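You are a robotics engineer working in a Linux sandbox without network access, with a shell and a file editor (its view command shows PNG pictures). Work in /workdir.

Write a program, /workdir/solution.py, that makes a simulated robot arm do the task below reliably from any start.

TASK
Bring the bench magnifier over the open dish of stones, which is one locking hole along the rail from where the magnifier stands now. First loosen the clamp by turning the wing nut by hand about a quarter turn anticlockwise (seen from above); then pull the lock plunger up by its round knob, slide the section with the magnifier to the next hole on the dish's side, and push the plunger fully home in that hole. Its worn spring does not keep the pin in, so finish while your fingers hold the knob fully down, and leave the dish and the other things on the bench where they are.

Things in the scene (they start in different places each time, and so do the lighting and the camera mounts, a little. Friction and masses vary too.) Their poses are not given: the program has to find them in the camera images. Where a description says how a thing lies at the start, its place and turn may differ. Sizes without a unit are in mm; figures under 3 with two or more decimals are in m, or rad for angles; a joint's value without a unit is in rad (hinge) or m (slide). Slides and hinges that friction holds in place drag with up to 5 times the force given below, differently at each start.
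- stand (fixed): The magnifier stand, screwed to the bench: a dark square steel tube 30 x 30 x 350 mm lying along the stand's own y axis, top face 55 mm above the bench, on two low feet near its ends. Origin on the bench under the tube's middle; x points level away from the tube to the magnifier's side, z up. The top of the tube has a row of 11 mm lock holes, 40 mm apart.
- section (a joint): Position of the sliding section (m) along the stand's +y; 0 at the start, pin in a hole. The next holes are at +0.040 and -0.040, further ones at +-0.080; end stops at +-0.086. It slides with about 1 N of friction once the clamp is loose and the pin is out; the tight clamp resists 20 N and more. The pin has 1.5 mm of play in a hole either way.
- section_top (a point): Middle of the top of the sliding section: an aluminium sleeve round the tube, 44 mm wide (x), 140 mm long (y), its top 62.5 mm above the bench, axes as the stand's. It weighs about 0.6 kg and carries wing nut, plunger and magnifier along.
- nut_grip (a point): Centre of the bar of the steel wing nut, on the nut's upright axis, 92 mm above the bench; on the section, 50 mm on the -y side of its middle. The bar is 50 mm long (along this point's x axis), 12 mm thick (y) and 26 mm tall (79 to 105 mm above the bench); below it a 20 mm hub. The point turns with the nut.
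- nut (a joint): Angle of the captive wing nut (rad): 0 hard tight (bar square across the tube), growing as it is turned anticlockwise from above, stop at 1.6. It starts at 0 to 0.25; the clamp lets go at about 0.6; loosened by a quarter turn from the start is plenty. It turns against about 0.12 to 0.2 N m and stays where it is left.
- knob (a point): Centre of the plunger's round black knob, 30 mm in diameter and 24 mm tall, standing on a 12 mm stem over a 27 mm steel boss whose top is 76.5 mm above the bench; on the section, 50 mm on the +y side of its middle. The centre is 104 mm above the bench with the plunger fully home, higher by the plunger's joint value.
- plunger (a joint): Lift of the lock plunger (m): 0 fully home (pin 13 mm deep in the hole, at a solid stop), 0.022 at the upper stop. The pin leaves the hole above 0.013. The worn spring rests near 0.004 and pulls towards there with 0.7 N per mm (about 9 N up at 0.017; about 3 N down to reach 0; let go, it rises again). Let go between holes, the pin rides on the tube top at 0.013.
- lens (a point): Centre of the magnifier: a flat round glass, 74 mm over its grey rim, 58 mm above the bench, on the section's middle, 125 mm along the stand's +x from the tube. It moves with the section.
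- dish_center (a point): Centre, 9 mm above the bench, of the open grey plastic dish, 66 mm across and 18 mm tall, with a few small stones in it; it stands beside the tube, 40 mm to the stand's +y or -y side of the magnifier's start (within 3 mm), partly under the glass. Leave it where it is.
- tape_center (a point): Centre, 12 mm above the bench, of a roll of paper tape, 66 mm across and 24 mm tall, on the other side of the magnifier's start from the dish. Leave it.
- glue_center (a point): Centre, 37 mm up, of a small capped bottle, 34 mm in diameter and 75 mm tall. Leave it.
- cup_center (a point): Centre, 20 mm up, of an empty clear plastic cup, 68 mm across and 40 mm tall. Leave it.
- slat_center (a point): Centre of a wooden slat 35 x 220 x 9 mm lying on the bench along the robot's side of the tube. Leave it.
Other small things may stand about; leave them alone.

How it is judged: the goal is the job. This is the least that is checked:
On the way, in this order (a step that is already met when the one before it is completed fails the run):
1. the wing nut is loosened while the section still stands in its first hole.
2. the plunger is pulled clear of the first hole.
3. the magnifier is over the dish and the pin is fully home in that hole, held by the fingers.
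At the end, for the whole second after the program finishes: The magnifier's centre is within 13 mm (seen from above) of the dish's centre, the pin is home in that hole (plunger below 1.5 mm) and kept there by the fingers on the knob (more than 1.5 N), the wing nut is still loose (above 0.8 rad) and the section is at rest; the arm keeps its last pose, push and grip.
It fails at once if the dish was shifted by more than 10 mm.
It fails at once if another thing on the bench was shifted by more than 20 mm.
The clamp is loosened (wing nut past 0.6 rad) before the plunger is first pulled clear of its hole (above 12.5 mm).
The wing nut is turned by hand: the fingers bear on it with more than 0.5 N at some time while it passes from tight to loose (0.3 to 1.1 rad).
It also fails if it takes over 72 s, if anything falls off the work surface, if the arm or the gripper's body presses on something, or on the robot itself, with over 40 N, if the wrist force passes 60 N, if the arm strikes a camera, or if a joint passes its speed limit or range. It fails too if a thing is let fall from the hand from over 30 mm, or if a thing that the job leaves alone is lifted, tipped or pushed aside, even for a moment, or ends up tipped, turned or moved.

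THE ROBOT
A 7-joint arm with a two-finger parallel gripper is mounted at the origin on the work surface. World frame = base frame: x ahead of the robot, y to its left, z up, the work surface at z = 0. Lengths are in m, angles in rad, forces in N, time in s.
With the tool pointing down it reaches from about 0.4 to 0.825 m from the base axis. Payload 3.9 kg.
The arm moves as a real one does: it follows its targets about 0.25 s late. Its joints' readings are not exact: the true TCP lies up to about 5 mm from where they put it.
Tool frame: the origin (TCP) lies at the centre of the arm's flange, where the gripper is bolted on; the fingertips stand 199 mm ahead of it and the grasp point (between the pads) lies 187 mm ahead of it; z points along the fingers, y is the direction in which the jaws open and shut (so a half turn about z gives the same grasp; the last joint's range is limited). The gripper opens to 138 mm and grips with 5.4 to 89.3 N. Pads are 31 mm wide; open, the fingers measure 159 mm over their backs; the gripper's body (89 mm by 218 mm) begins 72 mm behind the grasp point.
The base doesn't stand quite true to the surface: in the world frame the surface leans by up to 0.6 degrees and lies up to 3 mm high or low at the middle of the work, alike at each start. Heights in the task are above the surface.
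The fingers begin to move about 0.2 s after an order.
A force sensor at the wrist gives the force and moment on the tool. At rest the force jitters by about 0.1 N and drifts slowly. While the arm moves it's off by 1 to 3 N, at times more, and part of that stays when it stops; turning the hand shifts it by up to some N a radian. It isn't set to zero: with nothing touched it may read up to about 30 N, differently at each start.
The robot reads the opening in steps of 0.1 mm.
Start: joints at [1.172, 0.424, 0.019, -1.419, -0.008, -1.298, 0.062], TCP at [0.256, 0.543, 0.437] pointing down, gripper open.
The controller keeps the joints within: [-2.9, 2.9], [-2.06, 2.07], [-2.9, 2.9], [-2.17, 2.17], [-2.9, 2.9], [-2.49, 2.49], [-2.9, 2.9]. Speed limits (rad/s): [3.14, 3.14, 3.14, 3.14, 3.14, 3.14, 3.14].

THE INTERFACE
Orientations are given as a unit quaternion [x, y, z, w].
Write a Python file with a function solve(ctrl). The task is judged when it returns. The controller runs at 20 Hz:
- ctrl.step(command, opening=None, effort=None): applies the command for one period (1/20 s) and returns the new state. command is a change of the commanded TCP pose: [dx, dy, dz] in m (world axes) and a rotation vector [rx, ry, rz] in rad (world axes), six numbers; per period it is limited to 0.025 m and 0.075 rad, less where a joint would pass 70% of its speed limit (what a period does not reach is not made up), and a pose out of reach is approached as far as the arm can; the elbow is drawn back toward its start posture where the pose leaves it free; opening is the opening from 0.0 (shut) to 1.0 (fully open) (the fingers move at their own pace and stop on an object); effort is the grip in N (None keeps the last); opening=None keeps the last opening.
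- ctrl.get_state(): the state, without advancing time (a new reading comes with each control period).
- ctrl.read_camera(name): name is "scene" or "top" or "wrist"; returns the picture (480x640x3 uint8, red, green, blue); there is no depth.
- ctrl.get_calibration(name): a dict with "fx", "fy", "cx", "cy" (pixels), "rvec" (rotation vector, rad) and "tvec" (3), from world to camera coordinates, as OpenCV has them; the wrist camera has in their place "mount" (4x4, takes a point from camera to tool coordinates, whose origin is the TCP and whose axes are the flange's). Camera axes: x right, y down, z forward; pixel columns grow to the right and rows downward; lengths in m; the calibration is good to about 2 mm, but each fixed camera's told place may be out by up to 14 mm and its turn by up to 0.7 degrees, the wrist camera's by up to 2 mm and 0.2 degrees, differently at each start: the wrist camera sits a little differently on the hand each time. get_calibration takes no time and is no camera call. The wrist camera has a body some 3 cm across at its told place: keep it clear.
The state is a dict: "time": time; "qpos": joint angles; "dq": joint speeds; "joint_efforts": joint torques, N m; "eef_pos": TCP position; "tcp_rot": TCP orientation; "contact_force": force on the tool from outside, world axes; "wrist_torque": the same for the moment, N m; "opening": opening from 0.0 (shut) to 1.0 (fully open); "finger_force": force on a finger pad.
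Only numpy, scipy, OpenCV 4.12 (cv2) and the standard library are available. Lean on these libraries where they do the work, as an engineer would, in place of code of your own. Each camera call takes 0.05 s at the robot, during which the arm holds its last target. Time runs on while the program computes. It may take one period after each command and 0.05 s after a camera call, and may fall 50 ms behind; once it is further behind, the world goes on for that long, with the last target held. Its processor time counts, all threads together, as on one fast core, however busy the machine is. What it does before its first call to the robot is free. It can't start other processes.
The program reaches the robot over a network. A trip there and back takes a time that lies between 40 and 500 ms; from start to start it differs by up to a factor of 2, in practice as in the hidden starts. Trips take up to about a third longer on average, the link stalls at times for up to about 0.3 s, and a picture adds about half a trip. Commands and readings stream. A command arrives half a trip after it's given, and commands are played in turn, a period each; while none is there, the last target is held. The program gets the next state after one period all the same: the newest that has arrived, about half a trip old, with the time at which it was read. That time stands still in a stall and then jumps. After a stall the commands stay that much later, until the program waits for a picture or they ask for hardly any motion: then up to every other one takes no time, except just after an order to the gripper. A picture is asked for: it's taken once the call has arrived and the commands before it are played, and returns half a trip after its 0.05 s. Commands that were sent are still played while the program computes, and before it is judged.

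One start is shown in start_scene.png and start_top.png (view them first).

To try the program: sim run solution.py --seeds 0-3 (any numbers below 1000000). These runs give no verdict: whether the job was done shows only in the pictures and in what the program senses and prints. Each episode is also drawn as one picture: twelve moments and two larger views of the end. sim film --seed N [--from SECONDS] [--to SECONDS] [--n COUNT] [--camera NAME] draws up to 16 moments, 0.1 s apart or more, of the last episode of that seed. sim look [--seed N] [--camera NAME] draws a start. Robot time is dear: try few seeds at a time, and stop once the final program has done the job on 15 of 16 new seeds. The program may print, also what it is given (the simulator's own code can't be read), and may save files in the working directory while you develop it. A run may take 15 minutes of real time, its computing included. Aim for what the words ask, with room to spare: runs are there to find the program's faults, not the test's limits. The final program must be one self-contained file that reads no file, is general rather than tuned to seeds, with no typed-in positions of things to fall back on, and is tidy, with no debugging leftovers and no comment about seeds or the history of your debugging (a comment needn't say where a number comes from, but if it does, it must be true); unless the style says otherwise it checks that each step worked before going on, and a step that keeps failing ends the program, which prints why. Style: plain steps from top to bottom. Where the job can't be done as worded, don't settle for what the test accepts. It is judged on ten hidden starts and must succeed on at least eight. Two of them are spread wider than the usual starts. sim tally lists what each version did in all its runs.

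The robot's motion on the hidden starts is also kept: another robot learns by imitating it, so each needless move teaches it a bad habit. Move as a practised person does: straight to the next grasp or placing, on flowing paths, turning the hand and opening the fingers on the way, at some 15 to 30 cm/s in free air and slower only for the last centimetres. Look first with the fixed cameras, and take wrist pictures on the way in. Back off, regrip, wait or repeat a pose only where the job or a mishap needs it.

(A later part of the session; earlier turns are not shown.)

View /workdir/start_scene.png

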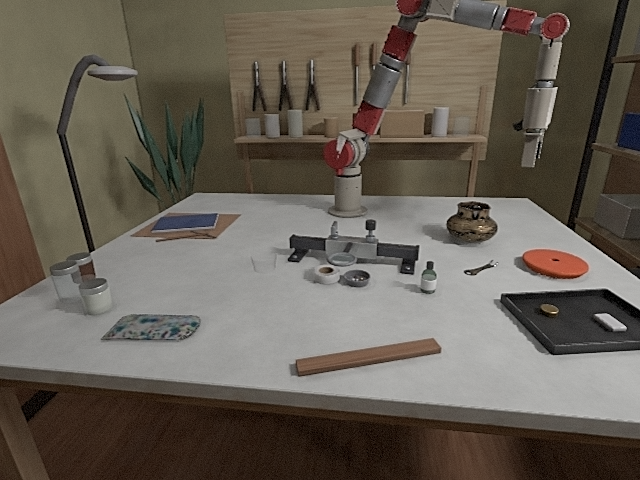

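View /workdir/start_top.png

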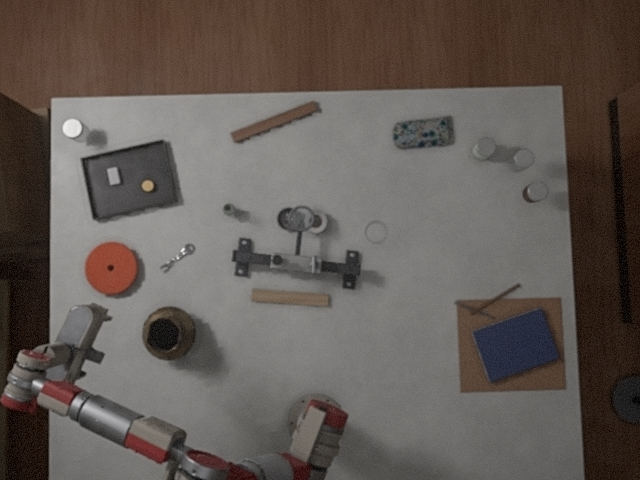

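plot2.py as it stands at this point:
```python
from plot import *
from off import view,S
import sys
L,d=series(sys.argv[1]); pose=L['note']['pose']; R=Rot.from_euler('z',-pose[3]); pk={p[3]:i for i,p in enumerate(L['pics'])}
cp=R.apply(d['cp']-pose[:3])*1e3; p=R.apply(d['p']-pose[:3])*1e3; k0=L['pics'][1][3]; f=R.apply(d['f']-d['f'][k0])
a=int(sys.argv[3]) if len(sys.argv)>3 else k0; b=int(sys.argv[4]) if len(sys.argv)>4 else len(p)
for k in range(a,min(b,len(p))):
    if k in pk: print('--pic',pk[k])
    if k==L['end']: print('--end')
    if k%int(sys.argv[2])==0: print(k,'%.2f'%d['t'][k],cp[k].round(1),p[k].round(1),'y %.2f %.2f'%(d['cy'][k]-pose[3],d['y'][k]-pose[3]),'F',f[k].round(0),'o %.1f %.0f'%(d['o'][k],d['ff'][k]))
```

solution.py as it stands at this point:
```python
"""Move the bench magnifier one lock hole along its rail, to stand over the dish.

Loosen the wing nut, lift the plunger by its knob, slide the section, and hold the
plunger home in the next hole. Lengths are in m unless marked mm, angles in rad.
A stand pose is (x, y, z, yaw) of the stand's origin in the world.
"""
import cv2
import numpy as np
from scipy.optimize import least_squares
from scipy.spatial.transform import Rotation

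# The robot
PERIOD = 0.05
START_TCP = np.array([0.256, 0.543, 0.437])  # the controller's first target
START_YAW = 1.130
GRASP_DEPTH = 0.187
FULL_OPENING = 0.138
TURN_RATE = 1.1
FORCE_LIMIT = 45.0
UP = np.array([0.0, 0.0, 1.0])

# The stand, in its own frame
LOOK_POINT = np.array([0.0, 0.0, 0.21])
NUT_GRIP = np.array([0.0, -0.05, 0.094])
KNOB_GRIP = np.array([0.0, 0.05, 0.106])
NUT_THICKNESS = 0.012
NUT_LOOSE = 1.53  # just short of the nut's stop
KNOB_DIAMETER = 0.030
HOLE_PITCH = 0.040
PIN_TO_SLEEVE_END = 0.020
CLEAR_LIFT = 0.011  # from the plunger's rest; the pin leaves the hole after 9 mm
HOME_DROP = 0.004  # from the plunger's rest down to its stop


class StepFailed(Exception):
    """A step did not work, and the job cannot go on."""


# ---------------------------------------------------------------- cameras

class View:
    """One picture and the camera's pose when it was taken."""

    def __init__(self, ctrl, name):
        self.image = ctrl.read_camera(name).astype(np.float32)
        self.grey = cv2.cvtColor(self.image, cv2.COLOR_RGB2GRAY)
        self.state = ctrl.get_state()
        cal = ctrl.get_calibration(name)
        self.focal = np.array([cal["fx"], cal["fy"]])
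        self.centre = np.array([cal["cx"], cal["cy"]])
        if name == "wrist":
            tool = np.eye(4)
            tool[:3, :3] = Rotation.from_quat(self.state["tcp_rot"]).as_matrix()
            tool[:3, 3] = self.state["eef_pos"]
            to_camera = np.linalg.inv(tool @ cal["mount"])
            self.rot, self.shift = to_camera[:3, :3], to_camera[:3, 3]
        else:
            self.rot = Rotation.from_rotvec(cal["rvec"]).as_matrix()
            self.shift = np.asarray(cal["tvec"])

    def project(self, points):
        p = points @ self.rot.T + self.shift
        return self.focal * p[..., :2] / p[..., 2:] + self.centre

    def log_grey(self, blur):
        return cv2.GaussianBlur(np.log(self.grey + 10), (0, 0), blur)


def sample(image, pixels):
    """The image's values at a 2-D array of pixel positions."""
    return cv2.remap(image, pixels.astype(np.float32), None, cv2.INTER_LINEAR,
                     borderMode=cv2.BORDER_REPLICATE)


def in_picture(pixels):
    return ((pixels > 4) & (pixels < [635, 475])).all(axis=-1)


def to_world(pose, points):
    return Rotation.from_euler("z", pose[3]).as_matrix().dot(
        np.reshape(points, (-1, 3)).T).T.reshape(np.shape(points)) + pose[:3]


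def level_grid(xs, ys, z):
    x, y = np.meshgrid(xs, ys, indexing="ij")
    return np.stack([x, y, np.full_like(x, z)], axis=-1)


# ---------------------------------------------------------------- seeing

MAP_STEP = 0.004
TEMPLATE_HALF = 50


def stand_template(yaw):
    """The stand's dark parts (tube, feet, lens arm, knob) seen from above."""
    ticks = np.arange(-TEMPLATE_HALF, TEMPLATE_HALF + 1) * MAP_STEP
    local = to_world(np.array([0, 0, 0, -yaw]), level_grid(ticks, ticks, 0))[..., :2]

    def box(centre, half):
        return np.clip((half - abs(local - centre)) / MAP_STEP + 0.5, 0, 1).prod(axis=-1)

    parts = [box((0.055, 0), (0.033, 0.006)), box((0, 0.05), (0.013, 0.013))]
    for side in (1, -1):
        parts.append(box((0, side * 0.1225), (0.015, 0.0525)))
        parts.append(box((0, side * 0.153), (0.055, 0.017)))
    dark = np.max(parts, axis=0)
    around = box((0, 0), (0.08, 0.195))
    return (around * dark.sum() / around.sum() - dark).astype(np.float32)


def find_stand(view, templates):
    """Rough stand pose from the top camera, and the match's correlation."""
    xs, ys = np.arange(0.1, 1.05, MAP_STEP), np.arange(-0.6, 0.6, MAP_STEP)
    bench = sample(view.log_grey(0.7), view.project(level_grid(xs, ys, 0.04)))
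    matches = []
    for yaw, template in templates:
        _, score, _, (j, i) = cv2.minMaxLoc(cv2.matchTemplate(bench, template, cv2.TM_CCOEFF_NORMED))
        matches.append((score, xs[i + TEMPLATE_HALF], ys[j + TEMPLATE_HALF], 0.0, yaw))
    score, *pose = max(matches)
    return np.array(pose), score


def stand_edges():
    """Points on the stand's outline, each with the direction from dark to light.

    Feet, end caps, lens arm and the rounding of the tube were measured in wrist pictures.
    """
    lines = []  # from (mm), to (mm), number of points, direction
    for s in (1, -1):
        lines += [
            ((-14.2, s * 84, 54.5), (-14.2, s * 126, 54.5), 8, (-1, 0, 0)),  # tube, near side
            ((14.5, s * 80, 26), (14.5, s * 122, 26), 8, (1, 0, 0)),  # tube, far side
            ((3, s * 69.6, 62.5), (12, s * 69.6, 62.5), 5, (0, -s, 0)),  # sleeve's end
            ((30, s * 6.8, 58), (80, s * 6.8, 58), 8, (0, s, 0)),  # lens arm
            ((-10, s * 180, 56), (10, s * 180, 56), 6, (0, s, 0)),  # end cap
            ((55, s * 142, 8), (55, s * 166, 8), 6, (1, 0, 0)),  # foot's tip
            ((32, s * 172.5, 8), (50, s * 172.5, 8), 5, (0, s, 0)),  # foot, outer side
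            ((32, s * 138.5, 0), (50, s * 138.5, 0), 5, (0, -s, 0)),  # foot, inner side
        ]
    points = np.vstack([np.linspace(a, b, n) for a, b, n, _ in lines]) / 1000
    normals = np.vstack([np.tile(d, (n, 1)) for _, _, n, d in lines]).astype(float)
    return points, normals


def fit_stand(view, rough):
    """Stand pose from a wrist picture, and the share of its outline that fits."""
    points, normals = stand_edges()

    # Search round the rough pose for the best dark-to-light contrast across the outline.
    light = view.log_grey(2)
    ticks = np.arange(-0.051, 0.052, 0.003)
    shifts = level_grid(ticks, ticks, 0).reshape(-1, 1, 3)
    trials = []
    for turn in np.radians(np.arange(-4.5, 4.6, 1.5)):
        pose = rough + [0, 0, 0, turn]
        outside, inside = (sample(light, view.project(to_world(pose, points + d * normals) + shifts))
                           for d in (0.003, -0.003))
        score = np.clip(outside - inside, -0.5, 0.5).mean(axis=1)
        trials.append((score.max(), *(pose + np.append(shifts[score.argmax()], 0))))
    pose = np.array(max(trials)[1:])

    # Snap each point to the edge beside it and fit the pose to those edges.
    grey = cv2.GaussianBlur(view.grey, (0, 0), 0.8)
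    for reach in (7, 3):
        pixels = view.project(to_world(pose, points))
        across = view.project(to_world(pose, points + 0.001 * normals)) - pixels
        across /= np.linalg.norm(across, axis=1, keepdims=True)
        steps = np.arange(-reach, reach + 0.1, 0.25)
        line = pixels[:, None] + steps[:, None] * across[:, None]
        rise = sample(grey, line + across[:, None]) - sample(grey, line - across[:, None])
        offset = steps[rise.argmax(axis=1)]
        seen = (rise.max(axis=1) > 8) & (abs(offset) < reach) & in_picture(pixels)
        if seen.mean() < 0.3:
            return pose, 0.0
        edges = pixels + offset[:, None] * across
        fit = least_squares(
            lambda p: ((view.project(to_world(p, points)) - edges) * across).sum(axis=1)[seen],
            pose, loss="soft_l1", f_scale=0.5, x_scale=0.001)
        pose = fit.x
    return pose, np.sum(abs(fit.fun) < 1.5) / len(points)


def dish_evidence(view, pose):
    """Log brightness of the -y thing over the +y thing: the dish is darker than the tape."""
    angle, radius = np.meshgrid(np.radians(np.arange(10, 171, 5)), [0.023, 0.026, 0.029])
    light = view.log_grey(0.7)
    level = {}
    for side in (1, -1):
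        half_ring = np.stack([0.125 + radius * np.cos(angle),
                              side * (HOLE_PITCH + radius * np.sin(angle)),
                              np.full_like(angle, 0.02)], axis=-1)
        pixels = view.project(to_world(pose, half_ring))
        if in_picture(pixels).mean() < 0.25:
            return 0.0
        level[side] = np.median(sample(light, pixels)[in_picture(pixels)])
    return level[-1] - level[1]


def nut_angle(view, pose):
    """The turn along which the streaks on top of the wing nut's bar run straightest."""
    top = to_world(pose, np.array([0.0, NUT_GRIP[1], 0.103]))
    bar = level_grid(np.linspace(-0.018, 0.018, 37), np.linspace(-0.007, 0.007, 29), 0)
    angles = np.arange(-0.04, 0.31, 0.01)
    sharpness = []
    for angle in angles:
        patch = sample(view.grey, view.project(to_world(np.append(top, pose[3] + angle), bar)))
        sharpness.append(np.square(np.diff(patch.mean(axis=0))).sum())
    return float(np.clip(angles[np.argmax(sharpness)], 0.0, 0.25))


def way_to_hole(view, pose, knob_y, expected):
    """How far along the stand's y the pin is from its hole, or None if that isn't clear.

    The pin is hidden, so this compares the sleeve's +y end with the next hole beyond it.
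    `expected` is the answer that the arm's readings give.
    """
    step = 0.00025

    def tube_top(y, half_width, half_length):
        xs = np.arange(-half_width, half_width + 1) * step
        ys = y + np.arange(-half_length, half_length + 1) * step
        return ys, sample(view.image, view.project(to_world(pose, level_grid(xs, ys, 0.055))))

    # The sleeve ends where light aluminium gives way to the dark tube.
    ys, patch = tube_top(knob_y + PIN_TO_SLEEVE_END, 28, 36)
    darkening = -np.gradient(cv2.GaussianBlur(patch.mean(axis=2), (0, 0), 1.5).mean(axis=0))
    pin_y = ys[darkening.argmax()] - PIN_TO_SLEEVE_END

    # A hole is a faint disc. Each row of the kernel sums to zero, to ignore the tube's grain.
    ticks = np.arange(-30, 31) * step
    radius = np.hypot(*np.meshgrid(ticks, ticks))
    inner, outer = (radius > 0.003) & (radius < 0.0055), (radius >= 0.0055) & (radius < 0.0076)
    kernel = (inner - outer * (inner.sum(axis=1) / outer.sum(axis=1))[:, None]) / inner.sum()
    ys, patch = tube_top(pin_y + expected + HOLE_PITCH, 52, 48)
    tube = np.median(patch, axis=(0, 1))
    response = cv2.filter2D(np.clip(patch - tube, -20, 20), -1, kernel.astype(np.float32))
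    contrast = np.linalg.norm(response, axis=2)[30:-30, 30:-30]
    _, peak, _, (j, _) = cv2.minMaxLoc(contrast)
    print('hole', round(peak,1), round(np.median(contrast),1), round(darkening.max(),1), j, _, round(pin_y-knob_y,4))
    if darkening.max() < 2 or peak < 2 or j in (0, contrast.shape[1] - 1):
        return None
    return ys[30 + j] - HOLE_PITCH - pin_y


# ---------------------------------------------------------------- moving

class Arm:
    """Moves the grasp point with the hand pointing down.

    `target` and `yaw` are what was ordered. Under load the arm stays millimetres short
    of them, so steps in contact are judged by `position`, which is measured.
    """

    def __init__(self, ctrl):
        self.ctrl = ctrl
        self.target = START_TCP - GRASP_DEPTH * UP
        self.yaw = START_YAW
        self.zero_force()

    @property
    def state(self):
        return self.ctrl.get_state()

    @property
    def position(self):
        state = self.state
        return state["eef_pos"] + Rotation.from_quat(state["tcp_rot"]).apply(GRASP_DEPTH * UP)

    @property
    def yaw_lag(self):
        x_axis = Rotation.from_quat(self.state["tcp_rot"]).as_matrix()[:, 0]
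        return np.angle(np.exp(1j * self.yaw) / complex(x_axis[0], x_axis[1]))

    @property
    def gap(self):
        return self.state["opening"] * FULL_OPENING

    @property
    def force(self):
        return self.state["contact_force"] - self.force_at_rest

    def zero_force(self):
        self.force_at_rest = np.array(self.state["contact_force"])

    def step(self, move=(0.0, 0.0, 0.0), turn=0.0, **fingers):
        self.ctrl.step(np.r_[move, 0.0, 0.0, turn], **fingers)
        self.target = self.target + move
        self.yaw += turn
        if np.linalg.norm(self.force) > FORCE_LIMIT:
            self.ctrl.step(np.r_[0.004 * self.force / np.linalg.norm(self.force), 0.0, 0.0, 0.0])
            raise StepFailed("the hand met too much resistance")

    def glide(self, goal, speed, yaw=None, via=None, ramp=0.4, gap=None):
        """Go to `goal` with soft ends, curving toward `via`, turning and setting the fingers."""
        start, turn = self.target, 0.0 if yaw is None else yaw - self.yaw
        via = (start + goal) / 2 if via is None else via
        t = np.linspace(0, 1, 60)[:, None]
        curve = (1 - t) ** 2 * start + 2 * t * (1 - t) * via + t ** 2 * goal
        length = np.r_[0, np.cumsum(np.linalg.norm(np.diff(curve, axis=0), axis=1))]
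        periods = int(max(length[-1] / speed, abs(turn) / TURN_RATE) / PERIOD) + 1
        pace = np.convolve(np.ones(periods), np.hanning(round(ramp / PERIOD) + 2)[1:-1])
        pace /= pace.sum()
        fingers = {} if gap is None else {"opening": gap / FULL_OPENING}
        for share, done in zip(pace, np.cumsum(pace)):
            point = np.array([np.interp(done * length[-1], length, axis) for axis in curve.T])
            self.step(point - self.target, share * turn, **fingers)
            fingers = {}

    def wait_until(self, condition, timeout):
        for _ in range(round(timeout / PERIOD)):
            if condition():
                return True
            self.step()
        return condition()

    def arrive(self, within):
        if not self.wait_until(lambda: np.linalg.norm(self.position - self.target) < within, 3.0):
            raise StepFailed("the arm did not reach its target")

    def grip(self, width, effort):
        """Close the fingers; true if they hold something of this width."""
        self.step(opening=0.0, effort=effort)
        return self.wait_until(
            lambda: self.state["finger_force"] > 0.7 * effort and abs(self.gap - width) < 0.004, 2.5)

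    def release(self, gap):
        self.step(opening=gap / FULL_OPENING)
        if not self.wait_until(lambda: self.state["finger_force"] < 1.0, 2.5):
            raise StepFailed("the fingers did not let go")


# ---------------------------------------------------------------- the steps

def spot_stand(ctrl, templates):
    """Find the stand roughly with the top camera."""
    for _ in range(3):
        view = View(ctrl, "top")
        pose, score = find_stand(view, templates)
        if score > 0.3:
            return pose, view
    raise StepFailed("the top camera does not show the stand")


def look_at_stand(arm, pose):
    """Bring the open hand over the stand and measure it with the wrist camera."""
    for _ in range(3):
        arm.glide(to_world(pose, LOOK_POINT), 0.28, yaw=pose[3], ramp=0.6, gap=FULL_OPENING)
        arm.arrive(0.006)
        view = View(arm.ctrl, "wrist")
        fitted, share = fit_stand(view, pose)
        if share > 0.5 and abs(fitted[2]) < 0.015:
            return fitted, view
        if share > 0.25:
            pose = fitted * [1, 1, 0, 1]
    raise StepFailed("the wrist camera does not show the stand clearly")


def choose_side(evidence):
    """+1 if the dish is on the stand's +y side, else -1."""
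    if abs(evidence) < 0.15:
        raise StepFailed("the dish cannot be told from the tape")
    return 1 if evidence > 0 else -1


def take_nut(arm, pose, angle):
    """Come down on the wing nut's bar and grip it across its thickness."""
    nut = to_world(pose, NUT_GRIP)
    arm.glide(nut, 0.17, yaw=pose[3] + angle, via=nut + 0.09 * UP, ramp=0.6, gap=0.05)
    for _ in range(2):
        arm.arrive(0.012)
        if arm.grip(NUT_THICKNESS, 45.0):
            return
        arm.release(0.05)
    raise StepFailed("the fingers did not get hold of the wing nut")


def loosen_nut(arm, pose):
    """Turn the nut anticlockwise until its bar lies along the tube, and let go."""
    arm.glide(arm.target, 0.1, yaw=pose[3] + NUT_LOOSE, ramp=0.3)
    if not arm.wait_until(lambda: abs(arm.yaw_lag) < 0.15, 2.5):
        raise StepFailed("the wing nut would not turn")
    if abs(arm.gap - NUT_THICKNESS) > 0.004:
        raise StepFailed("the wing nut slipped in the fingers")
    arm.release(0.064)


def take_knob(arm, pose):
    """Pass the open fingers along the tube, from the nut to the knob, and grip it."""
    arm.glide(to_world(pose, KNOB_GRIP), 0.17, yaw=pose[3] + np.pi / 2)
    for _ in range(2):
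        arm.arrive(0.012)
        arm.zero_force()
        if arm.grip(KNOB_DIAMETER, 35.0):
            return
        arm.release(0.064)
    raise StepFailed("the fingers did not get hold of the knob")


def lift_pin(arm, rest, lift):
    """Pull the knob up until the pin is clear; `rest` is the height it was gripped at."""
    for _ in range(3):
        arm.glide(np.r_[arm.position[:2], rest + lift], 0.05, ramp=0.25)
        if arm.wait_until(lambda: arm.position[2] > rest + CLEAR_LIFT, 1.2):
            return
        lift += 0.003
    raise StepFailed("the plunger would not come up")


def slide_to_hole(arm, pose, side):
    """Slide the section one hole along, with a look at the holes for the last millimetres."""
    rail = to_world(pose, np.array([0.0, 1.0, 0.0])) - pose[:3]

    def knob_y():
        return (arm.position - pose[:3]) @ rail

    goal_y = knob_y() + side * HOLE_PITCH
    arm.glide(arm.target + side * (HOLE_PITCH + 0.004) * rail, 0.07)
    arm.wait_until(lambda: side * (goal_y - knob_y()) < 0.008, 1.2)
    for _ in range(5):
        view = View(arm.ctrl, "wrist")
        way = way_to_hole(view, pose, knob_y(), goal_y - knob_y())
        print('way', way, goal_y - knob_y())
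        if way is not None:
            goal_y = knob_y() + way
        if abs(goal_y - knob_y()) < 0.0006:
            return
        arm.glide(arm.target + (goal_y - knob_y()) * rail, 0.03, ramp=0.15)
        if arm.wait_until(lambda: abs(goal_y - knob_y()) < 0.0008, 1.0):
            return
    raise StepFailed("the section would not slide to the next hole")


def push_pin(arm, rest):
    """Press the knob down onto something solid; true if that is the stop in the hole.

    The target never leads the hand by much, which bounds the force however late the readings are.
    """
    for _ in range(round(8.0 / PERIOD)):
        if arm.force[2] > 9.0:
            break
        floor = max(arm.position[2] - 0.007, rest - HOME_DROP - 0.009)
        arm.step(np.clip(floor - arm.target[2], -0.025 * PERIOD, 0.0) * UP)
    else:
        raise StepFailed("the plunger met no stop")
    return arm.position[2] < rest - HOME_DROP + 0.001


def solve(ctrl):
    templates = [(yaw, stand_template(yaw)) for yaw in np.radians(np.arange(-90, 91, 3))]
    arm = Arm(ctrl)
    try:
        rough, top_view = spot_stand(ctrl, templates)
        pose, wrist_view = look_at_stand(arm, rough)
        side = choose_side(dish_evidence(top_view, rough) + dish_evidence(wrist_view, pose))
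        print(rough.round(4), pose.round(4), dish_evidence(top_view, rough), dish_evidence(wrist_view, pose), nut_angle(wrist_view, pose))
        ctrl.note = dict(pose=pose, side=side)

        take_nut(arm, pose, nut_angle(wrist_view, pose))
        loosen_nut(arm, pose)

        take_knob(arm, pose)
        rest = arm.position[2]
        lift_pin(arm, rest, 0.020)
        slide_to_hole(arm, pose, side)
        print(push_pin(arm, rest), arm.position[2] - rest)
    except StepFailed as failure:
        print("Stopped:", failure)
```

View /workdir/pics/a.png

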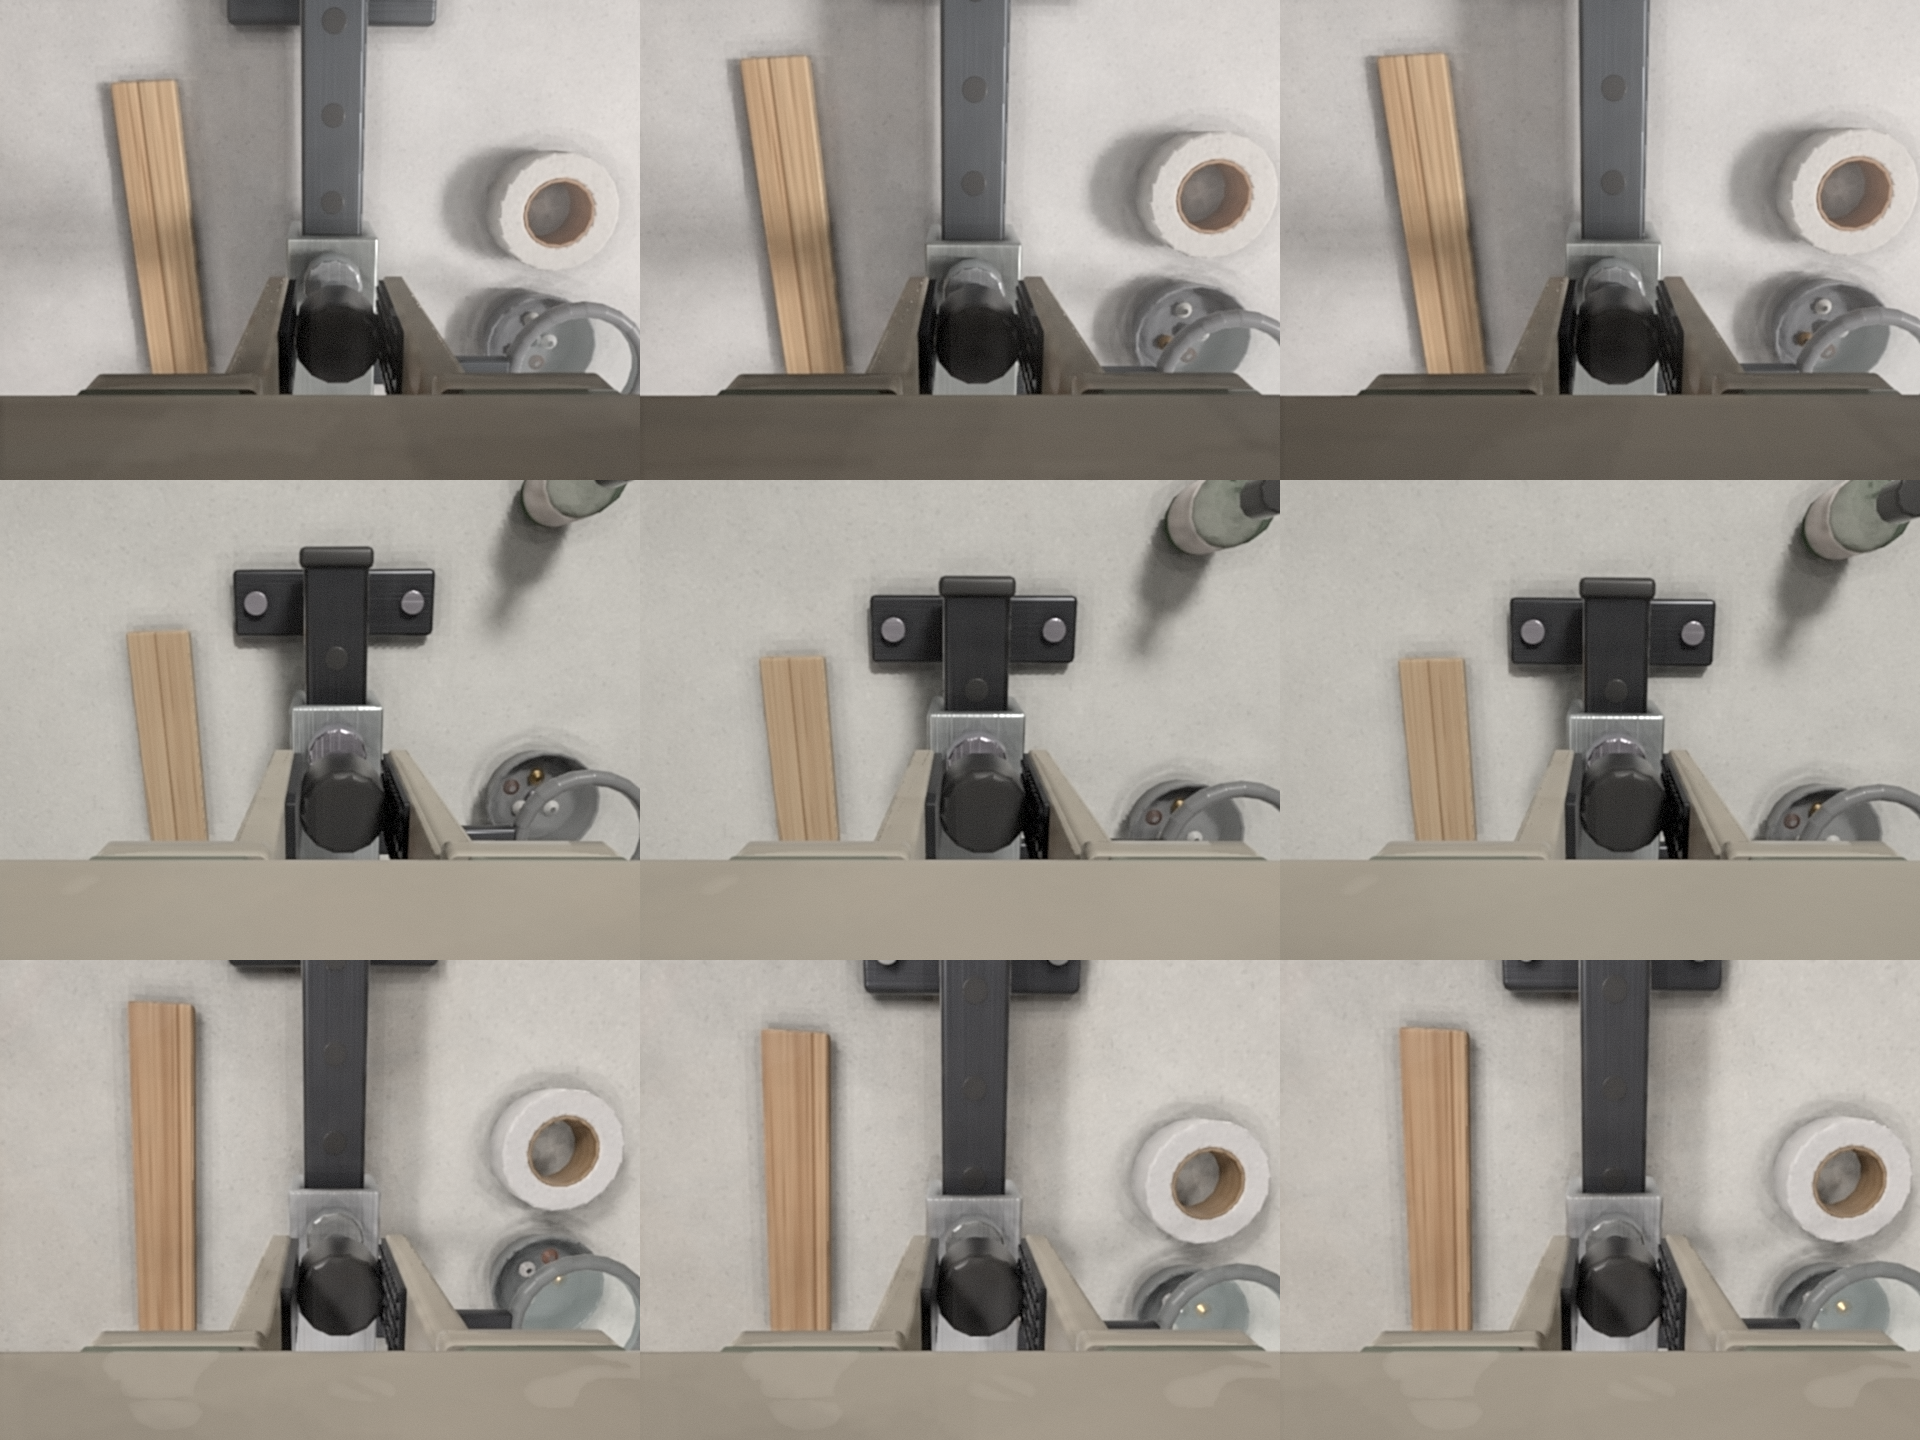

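```bash
cd /workdir; cp solution.py v1.py; python3 - <<'E'
s=open('solution.py').read()
a=s.index('def slide_to_hole'); b=s.index('def push_pin')
s=s[:a]+'''def slide_to_hole(arm, rail, start):
    """Slide along `rail`, the pin riding lightly on the tube at the end, until the pin drops in."""
    high = arm.target + 0.026 * rail
    landing = np.r_[(arm.target + 0.032 * rail)[:2], start[2] + 0.005]
    arm.glide(landing, 0.05, via=high, ramp=0.2)
    for _ in range(round(8.0 / PERIOD)):
        moved = arm.position - start
        if moved[2] < 0.005:
            return
        if moved @ rail > HOLE_PITCH + 0.008 or (arm.target - start) @ rail > HOLE_PITCH + 0.03:
            break
        sink = np.clip(0.0003 * (5.0 - arm.force[2]), -0.006, 0.004)
        if arm.target[2] < start[2] + 0.001:
            sink = min(sink, 0.0)
        arm.step((0.010 * rail - sink * UP) * PERIOD)
    raise StepFailed("the pin did not find the next hole")


'''+s[b:]
s=s.replace('''        rest = arm.position[2]
        lift_pin(arm, rest, 0.020)
        slide_to_hole(arm, pose, side)
''','''        start = arm.position
        rest = start[2]
        lift_pin(arm, rest, 0.017)
        slide_to_hole(arm, side * np.array([-np.sin(pose[3]), np.cos(pose[3]), 0.0]), start)
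''').replace("CLEAR_LIFT = 0.011","CLEAR_LIFT = 0.010")
open('solution.py','w').write(s)
E
(cat solution.py logwrap.py; echo 'WALLS=False') > dev.py; sim run dev.py --seeds 1,5,7 | tee out.txt; for n in $(grep -o 'log r[0-9]*' out.txt | cut -c5-); do echo $n; python3 plot2.py $n 3 180; done
```

```text
seed 1: ran (18.49 s, 0.28 s of it while the program computed)
  peaks (forces smoothed over 0.04 s; joint_speed as a share of its limit): {'wrist_N': 21.63, 'joint_speed': 0.31}
  printed:
    [0.504  0.028  0.     0.3142] [0.5199 0.0103 0.0023 0.3012] -0.76333094 -0.58508873 0.18000000000000002
    True -0.004614364483232158
    log r17592319
seed 5: ran (18.57 s, 0.22 s of it while the program computed)
  peaks (forces smoothed over 0.04 s; joint_speed as a share of its limit): {'wrist_N': 29.37, 'joint_speed': 0.31}
  printed:
    [ 0.44    0.128   0.     -0.4189] [ 0.4419  0.132   0.0009 -0.4359] 0.89294004 1.1898079 0.23000000000000007
    True -0.004031581402502482
    log r17592253
seed 7: ran (20.12 s, 0.35 s of it while the program computed)
  peaks (forces smoothed over 0.04 s; joint_speed as a share of its limit): {'wrist_N': 22.91, 'joint_speed': 0.31}
  printed:
    [ 0.484   0.072   0.     -0.6283] [ 0.4783  0.0813  0.0028 -0.6512] -0.81274414 -0.832664 0.14000000000000004
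    True -0.004723178254226468
    log r17594698
seed 1 drawn, picture: /workdir/pics/film_20_1.png
seed 5 drawn, picture: /workdir/pics/film_20_5.png
seed 7 drawn, picture: /workdir/pics/film_20_7.png
3 run
r17592319
180 9.79 [ -0.  50. 106.] [  1.1  49.1 106.4] y 1.57 1.57 F [ 2. -2.  3.] o 29.6 35
183 9.93 [  0.2  49.9 108.7] [  1.1  49.1 106.5] y 1.57 1.57 F [ 6. -1. -1.] o 29.6 35
186 10.12 [  0.6  49.5 115.9] [  1.1  49.1 106.9] y 1.57 1.57 F [ 8. -2. -1.] o 29.6 35
189 10.28 [  1.   49.1 122.4] [  1.1  49.1 107.5] y 1.57 1.57 F [ 8. -2. -1.] o 29.6 35
192 10.43 [  1.1  49.1 123.4] [  1.1  49.1 109.6] y 1.57 1.57 F [ 8. -1. -3.] o 29.6 35
195 10.55 [  1.1  49.1 123.4] [  1.1  49.1 113.4] y 1.57 1.57 F [ 8. -2. -6.] o 29.6 35
198 10.70 [  1.1  48.8 123.4] [  1.1  49.1 117.2] y 1.57 1.57 F [ 8. -2. -8.] o 29.6 35
201 10.88 [  1.1  43.1 123.2] [  1.1  49.1 118.8] y 1.57 1.57 F [ 9. -2. -9.] o 29.6 35
204 11.03 [  1.1  36.  122.4] [  1.1  49.1 119.3] y 1.57 1.57 F [ 9. -1. -9.] o 29.6 35
207 11.16 [  1.1  29.  120.7] [  1.1  49.  119.7] y 1.57 1.57 F [  9.   1. -10.] o 29.6 35
210 11.31 [  1.1  22.6 117.6] [  1.1  48.2 120.3] y 1.57 1.57 F [  8.   5. -10.] o 29.6 35
213 11.48 [  1.1  17.8 112.7] [  1.1  40.8 121.2] y 1.57 1.57 F [  8.   4. -10.] o 29.6 35
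216 11.63 [  1.1  16.6 111.2] [  1.   34.5 119.8] y 1.57 1.57 F [ 9.  4. -9.] o 29.6 35
219 11.73 [  1.1  15.1 110.6] [  1.   30.4 117.9] y 1.57 1.57 F [ 9.  4. -8.] o 29.6 35
222 11.93 [  1.1  13.6 110.1] [  1.   24.7 114.1] y 1.57 1.57 F [ 8.  3. -5.] o 29.6 35
225 12.07 [  1.1  12.1 109.7] [  1.   23.8 113.6] y 1.57 1.57 F [6. 6. 3.] o 29.6 35
228 12.21 [  1.1  10.6 109.6] [  1.1  23.2 113.4] y 1.57 1.57 F [4. 8. 7.] o 29.6 35
231 12.36 [  1.1   9.1 109.7] [  1.1  22.2 113.3] y 1.57 1.57 F [ 3.  9. 10.] o 29.6 35
234 12.53 [  1.1   7.6 109.9] [  1.1  20.8 113.3] y 1.57 1.57 F [ 3. 10. 11.] o 29.6 35
237 12.68 [  1.1   6.1 110.2] [  1.   19.5 113.3] y 1.57 1.57 F [ 3. 10. 12.] o 29.6 35
240 12.78 [  1.1   4.6 110.4] [  1.1  18.5 113.3] y 1.57 1.57 F [ 3.  9. 11.] o 29.6 35
243 12.98 [  1.1   3.1 110.5] [  1.   13.8 112.4] y 1.57 1.57 F [ 6.  2. -2.] o 29.6 35
246 13.12 [  1.1   1.6 110.1] [  1.   11.9 111.7] y 1.57 1.57 F [ 7.  4. -3.] o 29.6 35
249 13.28 [  1.1   0.1 109.7] [  1.   10.5 111.5] y 1.57 1.57 F [ 7.  4. -3.] o 29.6 35
252 13.43 [  1.1  -1.4 109.3] [  1.    8.9 111.4] y 1.57 1.57 F [ 6.  4. -3.] o 29.6 35
255 13.58 [  1.1  -1.4 105.5] [  1.    7.4 111.1] y 1.57 1.57 F [ 6.  4. -3.] o 29.6 35
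258 13.73 [  1.1  -1.4 104. ] [  1.    6.8 110.7] y 1.57 1.57 F [ 6.  6. -2.] o 29.6 35
261 13.88 [  1.1  -1.4 102.9] [  1.    6.8 109.3] y 1.57 1.57 F [ 5.  6. -1.] o 29.6 35
264 14.03 [  1.1  -1.4 101.6] [  1.    6.8 107.7] y 1.57 1.57 F [3. 8. 1.] o 29.6 35
267 14.17 [  1.1  -1.4 100. ] [  1.    6.8 106.8] y 1.57 1.57 F [3. 9. 2.] o 29.6 35
270 14.32 [ 1.1 -1.4 99.2] [  1.    6.8 105.9] y 1.57 1.57 F [ 3. 10.  3.] o 29.6 35
273 14.46 [ 1.1 -1.4 98.3] [  1.    6.8 105. ] y 1.57 1.57 F [ 3. 10.  3.] o 29.6 35
276 14.63 [ 1.1 -1.4 97.3] [  1.    6.8 104.1] y 1.57 1.57 F [ 2. 10.  4.] o 29.6 35
279 14.78 [ 1.1 -1.4 96.6] [  1.1   6.8 103.4] y 1.57 1.57 F [ 1. 11.  5.] o 29.6 35
282 14.91 [ 1.1 -1.4 96.1] [  1.1   6.8 102.8] y 1.57 1.57 F [ 0. 11.  5.] o 29.6 35
285 15.07 [ 1.1 -1.4 95.3] [  1.1   6.8 102.1] y 1.57 1.57 F [-0. 11.  6.] o 29.6 35
288 15.19 [ 1.1 -1.4 94.8] [  1.1   6.8 101.8] y 1.57 1.57 F [-1. 11.  9.] o 29.6 35
--end
291 15.38 [ 1.1 -1.4 94.8] [  1.1   6.8 101.8] y 1.57 1.57 F [-1. 12. 13.] o 29.6 35
294 15.53 [ 1.1 -1.4 94.8] [  1.1   6.8 101.7] y 1.57 1.57 F [-2. 12. 16.] o 29.6 35
297 15.68 [ 1.1 -1.4 94.8] [  1.1   6.7 101.7] y 1.57 1.57 F [-2. 12. 18.] o 29.6 35
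300 15.82 [ 1.1 -1.4 94.8] [  1.1   6.7 101.7] y 1.57 1.57 F [-2. 12. 18.] o 29.6 35
303 15.97 [ 1.1 -1.4 94.8] [  1.1   6.7 101.7] y 1.57 1.57 F [-2. 12. 18.] o 29.6 35
306 16.13 [ 1.1 -1.4 94.8] [  1.1   6.7 101.7] y 1.57 1.57 F [-2. 12. 18.] o 29.6 35
309 16.28 [ 1.1 -1.4 94.8] [  1.1   6.7 101.7] y 1.57 1.57 F [-2. 12. 18.] o 29.6 35
312 16.43 [ 1.1 -1.4 94.8] [  1.1   6.7 101.7] y 1.57 1.57 F [-2. 12. 19.] o 29.6 35
315 16.57 [ 1.1 -1.4 94.8] [  1.1   6.7 101.7] y 1.57 1.57 F [-2. 12. 19.] o 29.6 35
318 16.73 [ 1.1 -1.4 94.8] [  1.1   6.7 101.7] y 1.57 1.57 F [-2. 12. 19.] o 29.6 35
r17592253
180 10.14 [ -0.  50. 106.] [  0.   50.  106.2] y 1.57 1.57 F [-1.  0.  0.] o 43.0 0
183 10.29 [  0.   50.  106.2] [  1.   49.9 106.4] y 1.57 1.57 F [ 0.  1. -0.] o 29.5 35
186 10.42 [  0.2  50.  110.4] [  1.   49.9 106.4] y 1.57 1.57 F [ 1.  1. -0.] o 29.5 35
189 10.57 [  0.6  49.9 116.9] [  0.9  49.9 106.4] y 1.57 1.57 F [0. 1. 0.] o 29.5 35
192 10.74 [  0.9  49.9 122.6] [  0.9  49.9 106.5] y 1.57 1.57 F [ 1.  2. -0.] o 29.5 35
195 10.90 [  1.   49.9 123.5] [  0.9  49.9 107.4] y 1.57 1.57 F [ 1.  2. -1.] o 29.5 35
198 11.04 [  1.   49.9 123.5] [  0.9  49.9 109.7] y 1.57 1.57 F [ 2.  3. -2.] o 29.6 35
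201 11.20 [  1.   49.9 123.5] [  0.9  49.8 115.6] y 1.57 1.57 F [ 3.  3. -6.] o 29.6 35
204 11.34 [  1.   51.4 123.5] [  0.9  49.8 118.5] y 1.57 1.57 F [ 3.  4. -9.] o 29.6 35
207 11.50 [  1.   58.2 123.1] [  0.9  49.8 119.5] y 1.57 1.57 F [ 3.  4. -9.] o 29.6 35
210 11.65 [  1.   65.3 122.1] [  0.9  49.8 119.8] y 1.57 1.57 F [ 4.  4. -9.] o 29.6 35
213 11.75 [  1.   72.2 120. ] [  0.9  49.8 120. ] y 1.57 1.57 F [  3.   4. -10.] o 29.6 35
216 11.95 [  1.   78.3 116.2] [  1.   49.9 121.6] y 1.57 1.57 F [  0.   0. -11.] o 29.5 35
219 12.09 [  1.   81.7 111.8] [  1.   50.2 122.7] y 1.57 1.57 F [ -1.  -6. -11.] o 29.5 35
222 12.25 [  1.   82.9 111.1] [  1.   57.  121.2] y 1.57 1.56 F [-2. -5. -9.] o 29.5 35
225 12.40 [  1.   84.4 110.5] [  0.9  65.4 119. ] y 1.57 1.56 F [-1. -6. -7.] o 29.5 35
228 12.54 [  1.   85.9 109.9] [  0.9  73.7 115.7] y 1.57 1.57 F [-2. -6. -6.] o 29.5 35
231 12.67 [  1.   87.4 109.5] [  0.9  78.3 114.2] y 1.57 1.57 F [-3. -7.  1.] o 29.5 35
234 12.82 [  1.   88.9 109.4] [  0.9  79.1 113.9] y 1.57 1.57 F [-7. -9.  9.] o 29.5 35
237 12.99 [  1.   90.4 109.7] [  1.   79.4 113.7] y 1.57 1.57 F [-11. -11.  15.] o 29.5 35
240 13.09 [  1.   91.9 110.2] [  1.   79.5 113.7] y 1.57 1.56 F [-12. -12.  18.] o 29.5 35
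243 13.30 [  1.   93.4 110.8] [  1.   81.8 113.6] y 1.57 1.57 F [-12. -14.  20.] o 29.5 35
246 13.45 [  1.   94.9 111.4] [  1.   82.7 113.6] y 1.57 1.57 F [-13. -14.  20.] o 29.5 35
249 13.57 [  1.   96.4 111.8] [  0.8  88.9 111.2] y 1.57 1.57 F [-1. -5. -3.] o 29.5 35
252 13.74 [  1.   96.4 108. ] [  0.8  92.2 111.2] y 1.57 1.57 F [-2. -6. -2.] o 29.5 35
255 13.89 [  1.   96.4 104.3] [  0.9  92.2 110.9] y 1.57 1.57 F [-3. -7. -3.] o 29.5 35
258 14.05 [  1.   96.4 103.9] [  0.9  92.2 110.9] y 1.57 1.57 F [-4. -8. -3.] o 29.5 35
261 14.20 [  1.   96.4 103.5] [  0.9  92.2 109.9] y 1.57 1.57 F [-4. -8. -0.] o 29.5 35
264 14.33 [  1.   96.4 101.8] [  0.9  92.2 108.2] y 1.57 1.57 F [-5. -8.  2.] o 29.5 35
267 14.50 [  1.   96.4 100.3] [  0.9  92.2 106.6] y 1.57 1.57 F [ -7. -10.   3.] o 29.5 35
270 14.65 [ 1.  96.4 99.1] [  0.9  92.2 105.7] y 1.57 1.57 F [ -8. -10.   4.] o 29.5 35
273 14.78 [ 1.  96.4 98.1] [  0.9  92.2 104.8] y 1.57 1.57 F [ -9. -12.   5.] o 29.5 35
276 14.95 [ 1.  96.4 97. ] [  0.9  92.3 103.6] y 1.57 1.57 F [-10. -12.   6.] o 29.5 35
279 15.07 [ 1.  96.4 96.2] [  0.9  92.3 102.9] y 1.57 1.57 F [-11. -13.   7.] o 29.5 35
282 15.22 [ 1.  96.4 95.4] [  0.9  92.3 102.4] y 1.57 1.57 F [-12. -14.  10.] o 29.5 35
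--end
285 15.38 [ 1.  96.4 95.4] [  0.9  92.3 102.4] y 1.57 1.57 F [-13. -14.  15.] o 29.5 35
288 15.53 [ 1.  96.4 95.4] [  1.   92.3 102.3] y 1.57 1.57 F [-14. -15.  19.] o 29.5 35
291 15.67 [ 1.  96.4 95.4] [  0.9  92.3 102.3] y 1.57 1.57 F [-15. -16.  21.] o 29.5 35
294 15.83 [ 1.  96.4 95.4] [  0.9  92.4 102.3] y 1.57 1.57 F [-15. -16.  22.] o 29.5 35
297 15.99 [ 1.  96.4 95.4] [  0.9  92.4 102.3] y 1.57 1.57 F [-15. -16.  23.] o 29.5 35
300 16.14 [ 1.  96.4 95.4] [  0.9  92.4 102.3] y 1.57 1.57 F [-15. -16.  23.] o 29.5 35
303 16.29 [ 1.  96.4 95.4] [  1.   92.4 102.3] y 1.57 1.57 F [-15. -16.  23.] o 29.5 35
306 16.45 [ 1.  96.4 95.4] [  0.9  92.4 102.3] y 1.57 1.57 F [-15. -16.  23.] o 29.5 35
309 16.60 [ 1.  96.4 95.4] [  0.9  92.4 102.3] y 1.57 1.57 F [-15. -16.  23.] o 29.5 35
312 16.74 [ 1.  96.4 95.4] [  1.   92.4 102.3] y 1.57 1.57 F [-15. -16.  23.] o 29.5 35
r17594698
180 10.10 [ -0.  50. 106.] [  0.2  49.8 106.2] y 1.57 1.57 F [-0.  1.  0.] o 41.0 0
183 10.26 [  0.1  50.  106.9] [  2.   48.9 106.3] y 1.57 1.57 F [ 0.  2. -1.] o 29.6 35
186 10.40 [  0.7  49.9 112.6] [  2.   48.9 106.3] y 1.57 1.57 F [ 1.  2. -0.] o 29.6 35
189 10.55 [  1.5  49.8 119.3] [  2.   48.9 106.4] y 1.57 1.57 F [ 1.  2. -1.] o 29.6 35
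192 10.69 [  1.9  49.7 123.5] [  1.9  48.9 107.4] y 1.57 1.57 F [ 1.  3. -1.] o 29.6 35
195 10.84 [  1.9  49.7 123.7] [  1.9  48.9 109.5] y 1.57 1.57 F [ 2.  3. -3.] o 29.6 35
198 10.99 [  1.9  49.7 123.7] [  1.9  48.7 115.3] y 1.57 1.57 F [ 4.  4. -7.] o 29.6 35
201 11.16 [  1.9  48.2 123.7] [  2.   48.5 120. ] y 1.57 1.57 F [  4.   3. -10.] o 29.6 35
204 11.30 [  1.9  41.3 123.3] [  1.9  48.5 121.9] y 1.57 1.57 F [  4.   3. -11.] o 29.6 35
207 11.37 [  1.9  34.2 122.3] [  1.9  48.5 122.4] y 1.57 1.57 F [  5.   3. -12.] o 29.6 35
210 11.37 [  1.9  27.4 120.2] [  1.9  48.5 122.4] y 1.57 1.57 F [  5.   3. -12.] o 29.6 35
213 11.75 [  1.9  21.3 116.4] [  2.   45.3 124.4] y 1.57 1.57 F [  4.   2. -18.] o 29.6 35
216 11.89 [  1.9  17.8 112. ] [  2.   42.7 124.4] y 1.57 1.57 F [  2.   4. -16.] o 29.6 35
219 12.03 [  1.9  16.7 111.3] [  2.   37.5 124.1] y 1.57 1.57 F [  2.   4. -13.] o 29.6 35
222 12.20 [  1.9  15.2 110.7] [  2.   29.8 121.7] y 1.57 1.57 F [  2.   4. -10.] o 29.6 35
225 12.36 [  1.9  13.7 110.1] [  2.   23.7 118.1] y 1.57 1.57 F [ 1.  3. -8.] o 29.6 35
228 12.50 [  1.9  12.2 109.5] [  2.   20.3 115.1] y 1.57 1.57 F [ 1.  3. -6.] o 29.6 35
231 12.60 [  1.9  10.7 109. ] [  2.  19. 114.] y 1.57 1.57 F [ 1.  3. -4.] o 29.6 35
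234 12.81 [  1.9   9.2 108.8] [  1.9  18.9 113.6] y 1.57 1.57 F [2. 4. 7.] o 29.6 35
237 12.94 [  1.9   7.7 108.9] [  1.9  18.7 113.5] y 1.57 1.57 F [ 0.  6. 10.] o 29.6 35
240 13.11 [  1.9   6.2 109.1] [  2.   18.5 113.4] y 1.57 1.57 F [-0.  8. 12.] o 29.6 35
243 13.20 [  1.9   4.7 109.4] [  1.9  18.4 113.4] y 1.57 1.57 F [ 0.  8. 12.] o 29.6 35
246 13.40 [  1.9   3.2 109.7] [  1.9  16.9 113.3] y 1.57 1.57 F [-0.  8. 13.] o 29.6 35
249 13.56 [  1.9   1.7 110.1] [  2.   12.4 112. ] y 1.57 1.57 F [2. 4. 1.] o 29.6 35
252 13.69 [  1.9   1.2 107.5] [  2.    6.1 109.6] y 1.57 1.57 F [-1.  3. -2.] o 29.6 35
255 13.85 [  1.9   1.2 103.8] [  1.9   6.1 109.5] y 1.57 1.57 F [ 3.  4. -1.] o 29.6 35
258 14.00 [  1.9   1.2 102.5] [  1.9   6.  109.6] y 1.57 1.57 F [ 3.  7. -5.] o 29.6 35
261 14.16 [  1.9   1.2 102.5] [  1.9   5.8 109.8] y 1.57 1.57 F [ 3.  8. -3.] o 29.6 35
264 14.31 [  1.9   1.2 102.5] [  1.9   5.8 109.1] y 1.57 1.57 F [ 2.  8. -0.] o 29.6 35
267 14.46 [  1.9   1.2 101.4] [  2.    5.8 108.2] y 1.57 1.57 F [1. 8. 1.] o 29.6 35
270 14.61 [  1.9   1.2 100.8] [  2.    5.8 107.7] y 1.57 1.57 F [0. 8. 1.] o 29.6 35
273 14.76 [  1.9   1.2 100.5] [  2.    5.8 107.4] y 1.57 1.57 F [-0.  9.  1.] o 29.6 35
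276 14.90 [  1.9   1.2 100.1] [  2.    5.8 106.8] y 1.57 1.57 F [-0.  8.  2.] o 29.6 35
279 15.05 [ 1.9  1.2 99.4] [  2.    5.8 106.3] y 1.57 1.57 F [-0.  8.  3.] o 29.6 35
282 15.20 [ 1.9  1.2 99. ] [  2.    5.8 105.9] y 1.57 1.57 F [-0.  8.  3.] o 29.6 35
285 15.33 [ 1.9  1.2 98.6] [  2.    5.8 105.4] y 1.57 1.57 F [-1.  8.  3.] o 29.6 35
288 15.49 [ 1.9  1.2 98.1] [  2.    5.8 105. ] y 1.57 1.57 F [-1.  8.  4.] o 29.6 35
291 15.65 [ 1.9  1.2 97.7] [  2.    5.8 104.6] y 1.57 1.57 F [-1.  8.  4.] o 29.6 35
294 15.80 [ 1.9  1.2 97.4] [  2.    5.8 104.2] y 1.57 1.57 F [-1.  8.  4.] o 29.6 35
297 15.95 [ 1.9  1.2 96.9] [  2.    5.9 103.8] y 1.57 1.57 F [-2.  8.  5.] o 29.6 35
300 16.10 [ 1.9  1.2 96.5] [  2.    5.9 103.4] y 1.57 1.57 F [-2.  8.  5.] o 29.6 35
303 16.25 [ 1.9  1.2 96.1] [  2.    5.9 103. ] y 1.57 1.57 F [-2.  8.  5.] o 29.6 35
306 16.39 [ 1.9  1.2 95.8] [  2.    5.9 102.7] y 1.57 1.57 F [-2.  8.  6.] o 29.6 35
309 16.55 [ 1.9  1.2 95.4] [  2.    5.9 102.3] y 1.57 1.57 F [-2.  8.  6.] o 29.6 35
312 16.70 [ 1.9  1.2 95.1] [  2.    5.9 102. ] y 1.57 1.57 F [-2.  8.  7.] o 29.6 35
315 16.83 [ 1.9  1.2 95. ] [  2.    5.9 102. ] y 1.57 1.57 F [-2.  8.  9.] o 29.6 35
--end
318 16.95 [ 1.9  1.2 95. ] [  2.    5.9 102. ] y 1.57 1.57 F [-3.  7. 10.] o 29.6 35
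321 17.14 [ 1.9  1.2 95. ] [  2.    6.  101.9] y 1.57 1.57 F [-3.  7. 12.] o 29.6 35
324 17.29 [ 1.9  1.2 95. ] [  2.    6.  101.9] y 1.57 1.57 F [-3.  7. 13.] o 29.6 35
327 17.45 [ 1.9  1.2 95. ] [  2.    6.  101.9] y 1.57 1.57 F [-3.  7. 13.] o 29.6 35
330 17.60 [ 1.9  1.2 95. ] [  2.    6.  101.9] y 1.57 1.57 F [-3.  7. 13.] o 29.6 35
333 17.74 [ 1.9  1.2 95. ] [  2.    6.  101.9] y 1.57 1.57 F [-3.  7. 13.] o 29.6 35
336 17.89 [ 1.9  1.2 95. ] [  2.    6.  101.9] y 1.57 1.57 F [-3.  7. 13.] o 29.6 35
339 18.01 [ 1.9  1.2 95. ] [  2.    6.  101.9] y 1.57 1.57 F [-3.  7. 13.] o 29.6 35
342 18.17 [ 1.9  1.2 95. ] [  2.    6.  101.9] y 1.57 1.57 F [-3.  7. 13.] o 29.6 35
345 18.34 [ 1.9  1.2 95. ] [  2.    6.  101.9] y 1.57 1.57 F [-3.  7. 14.] o 29.6 35
```

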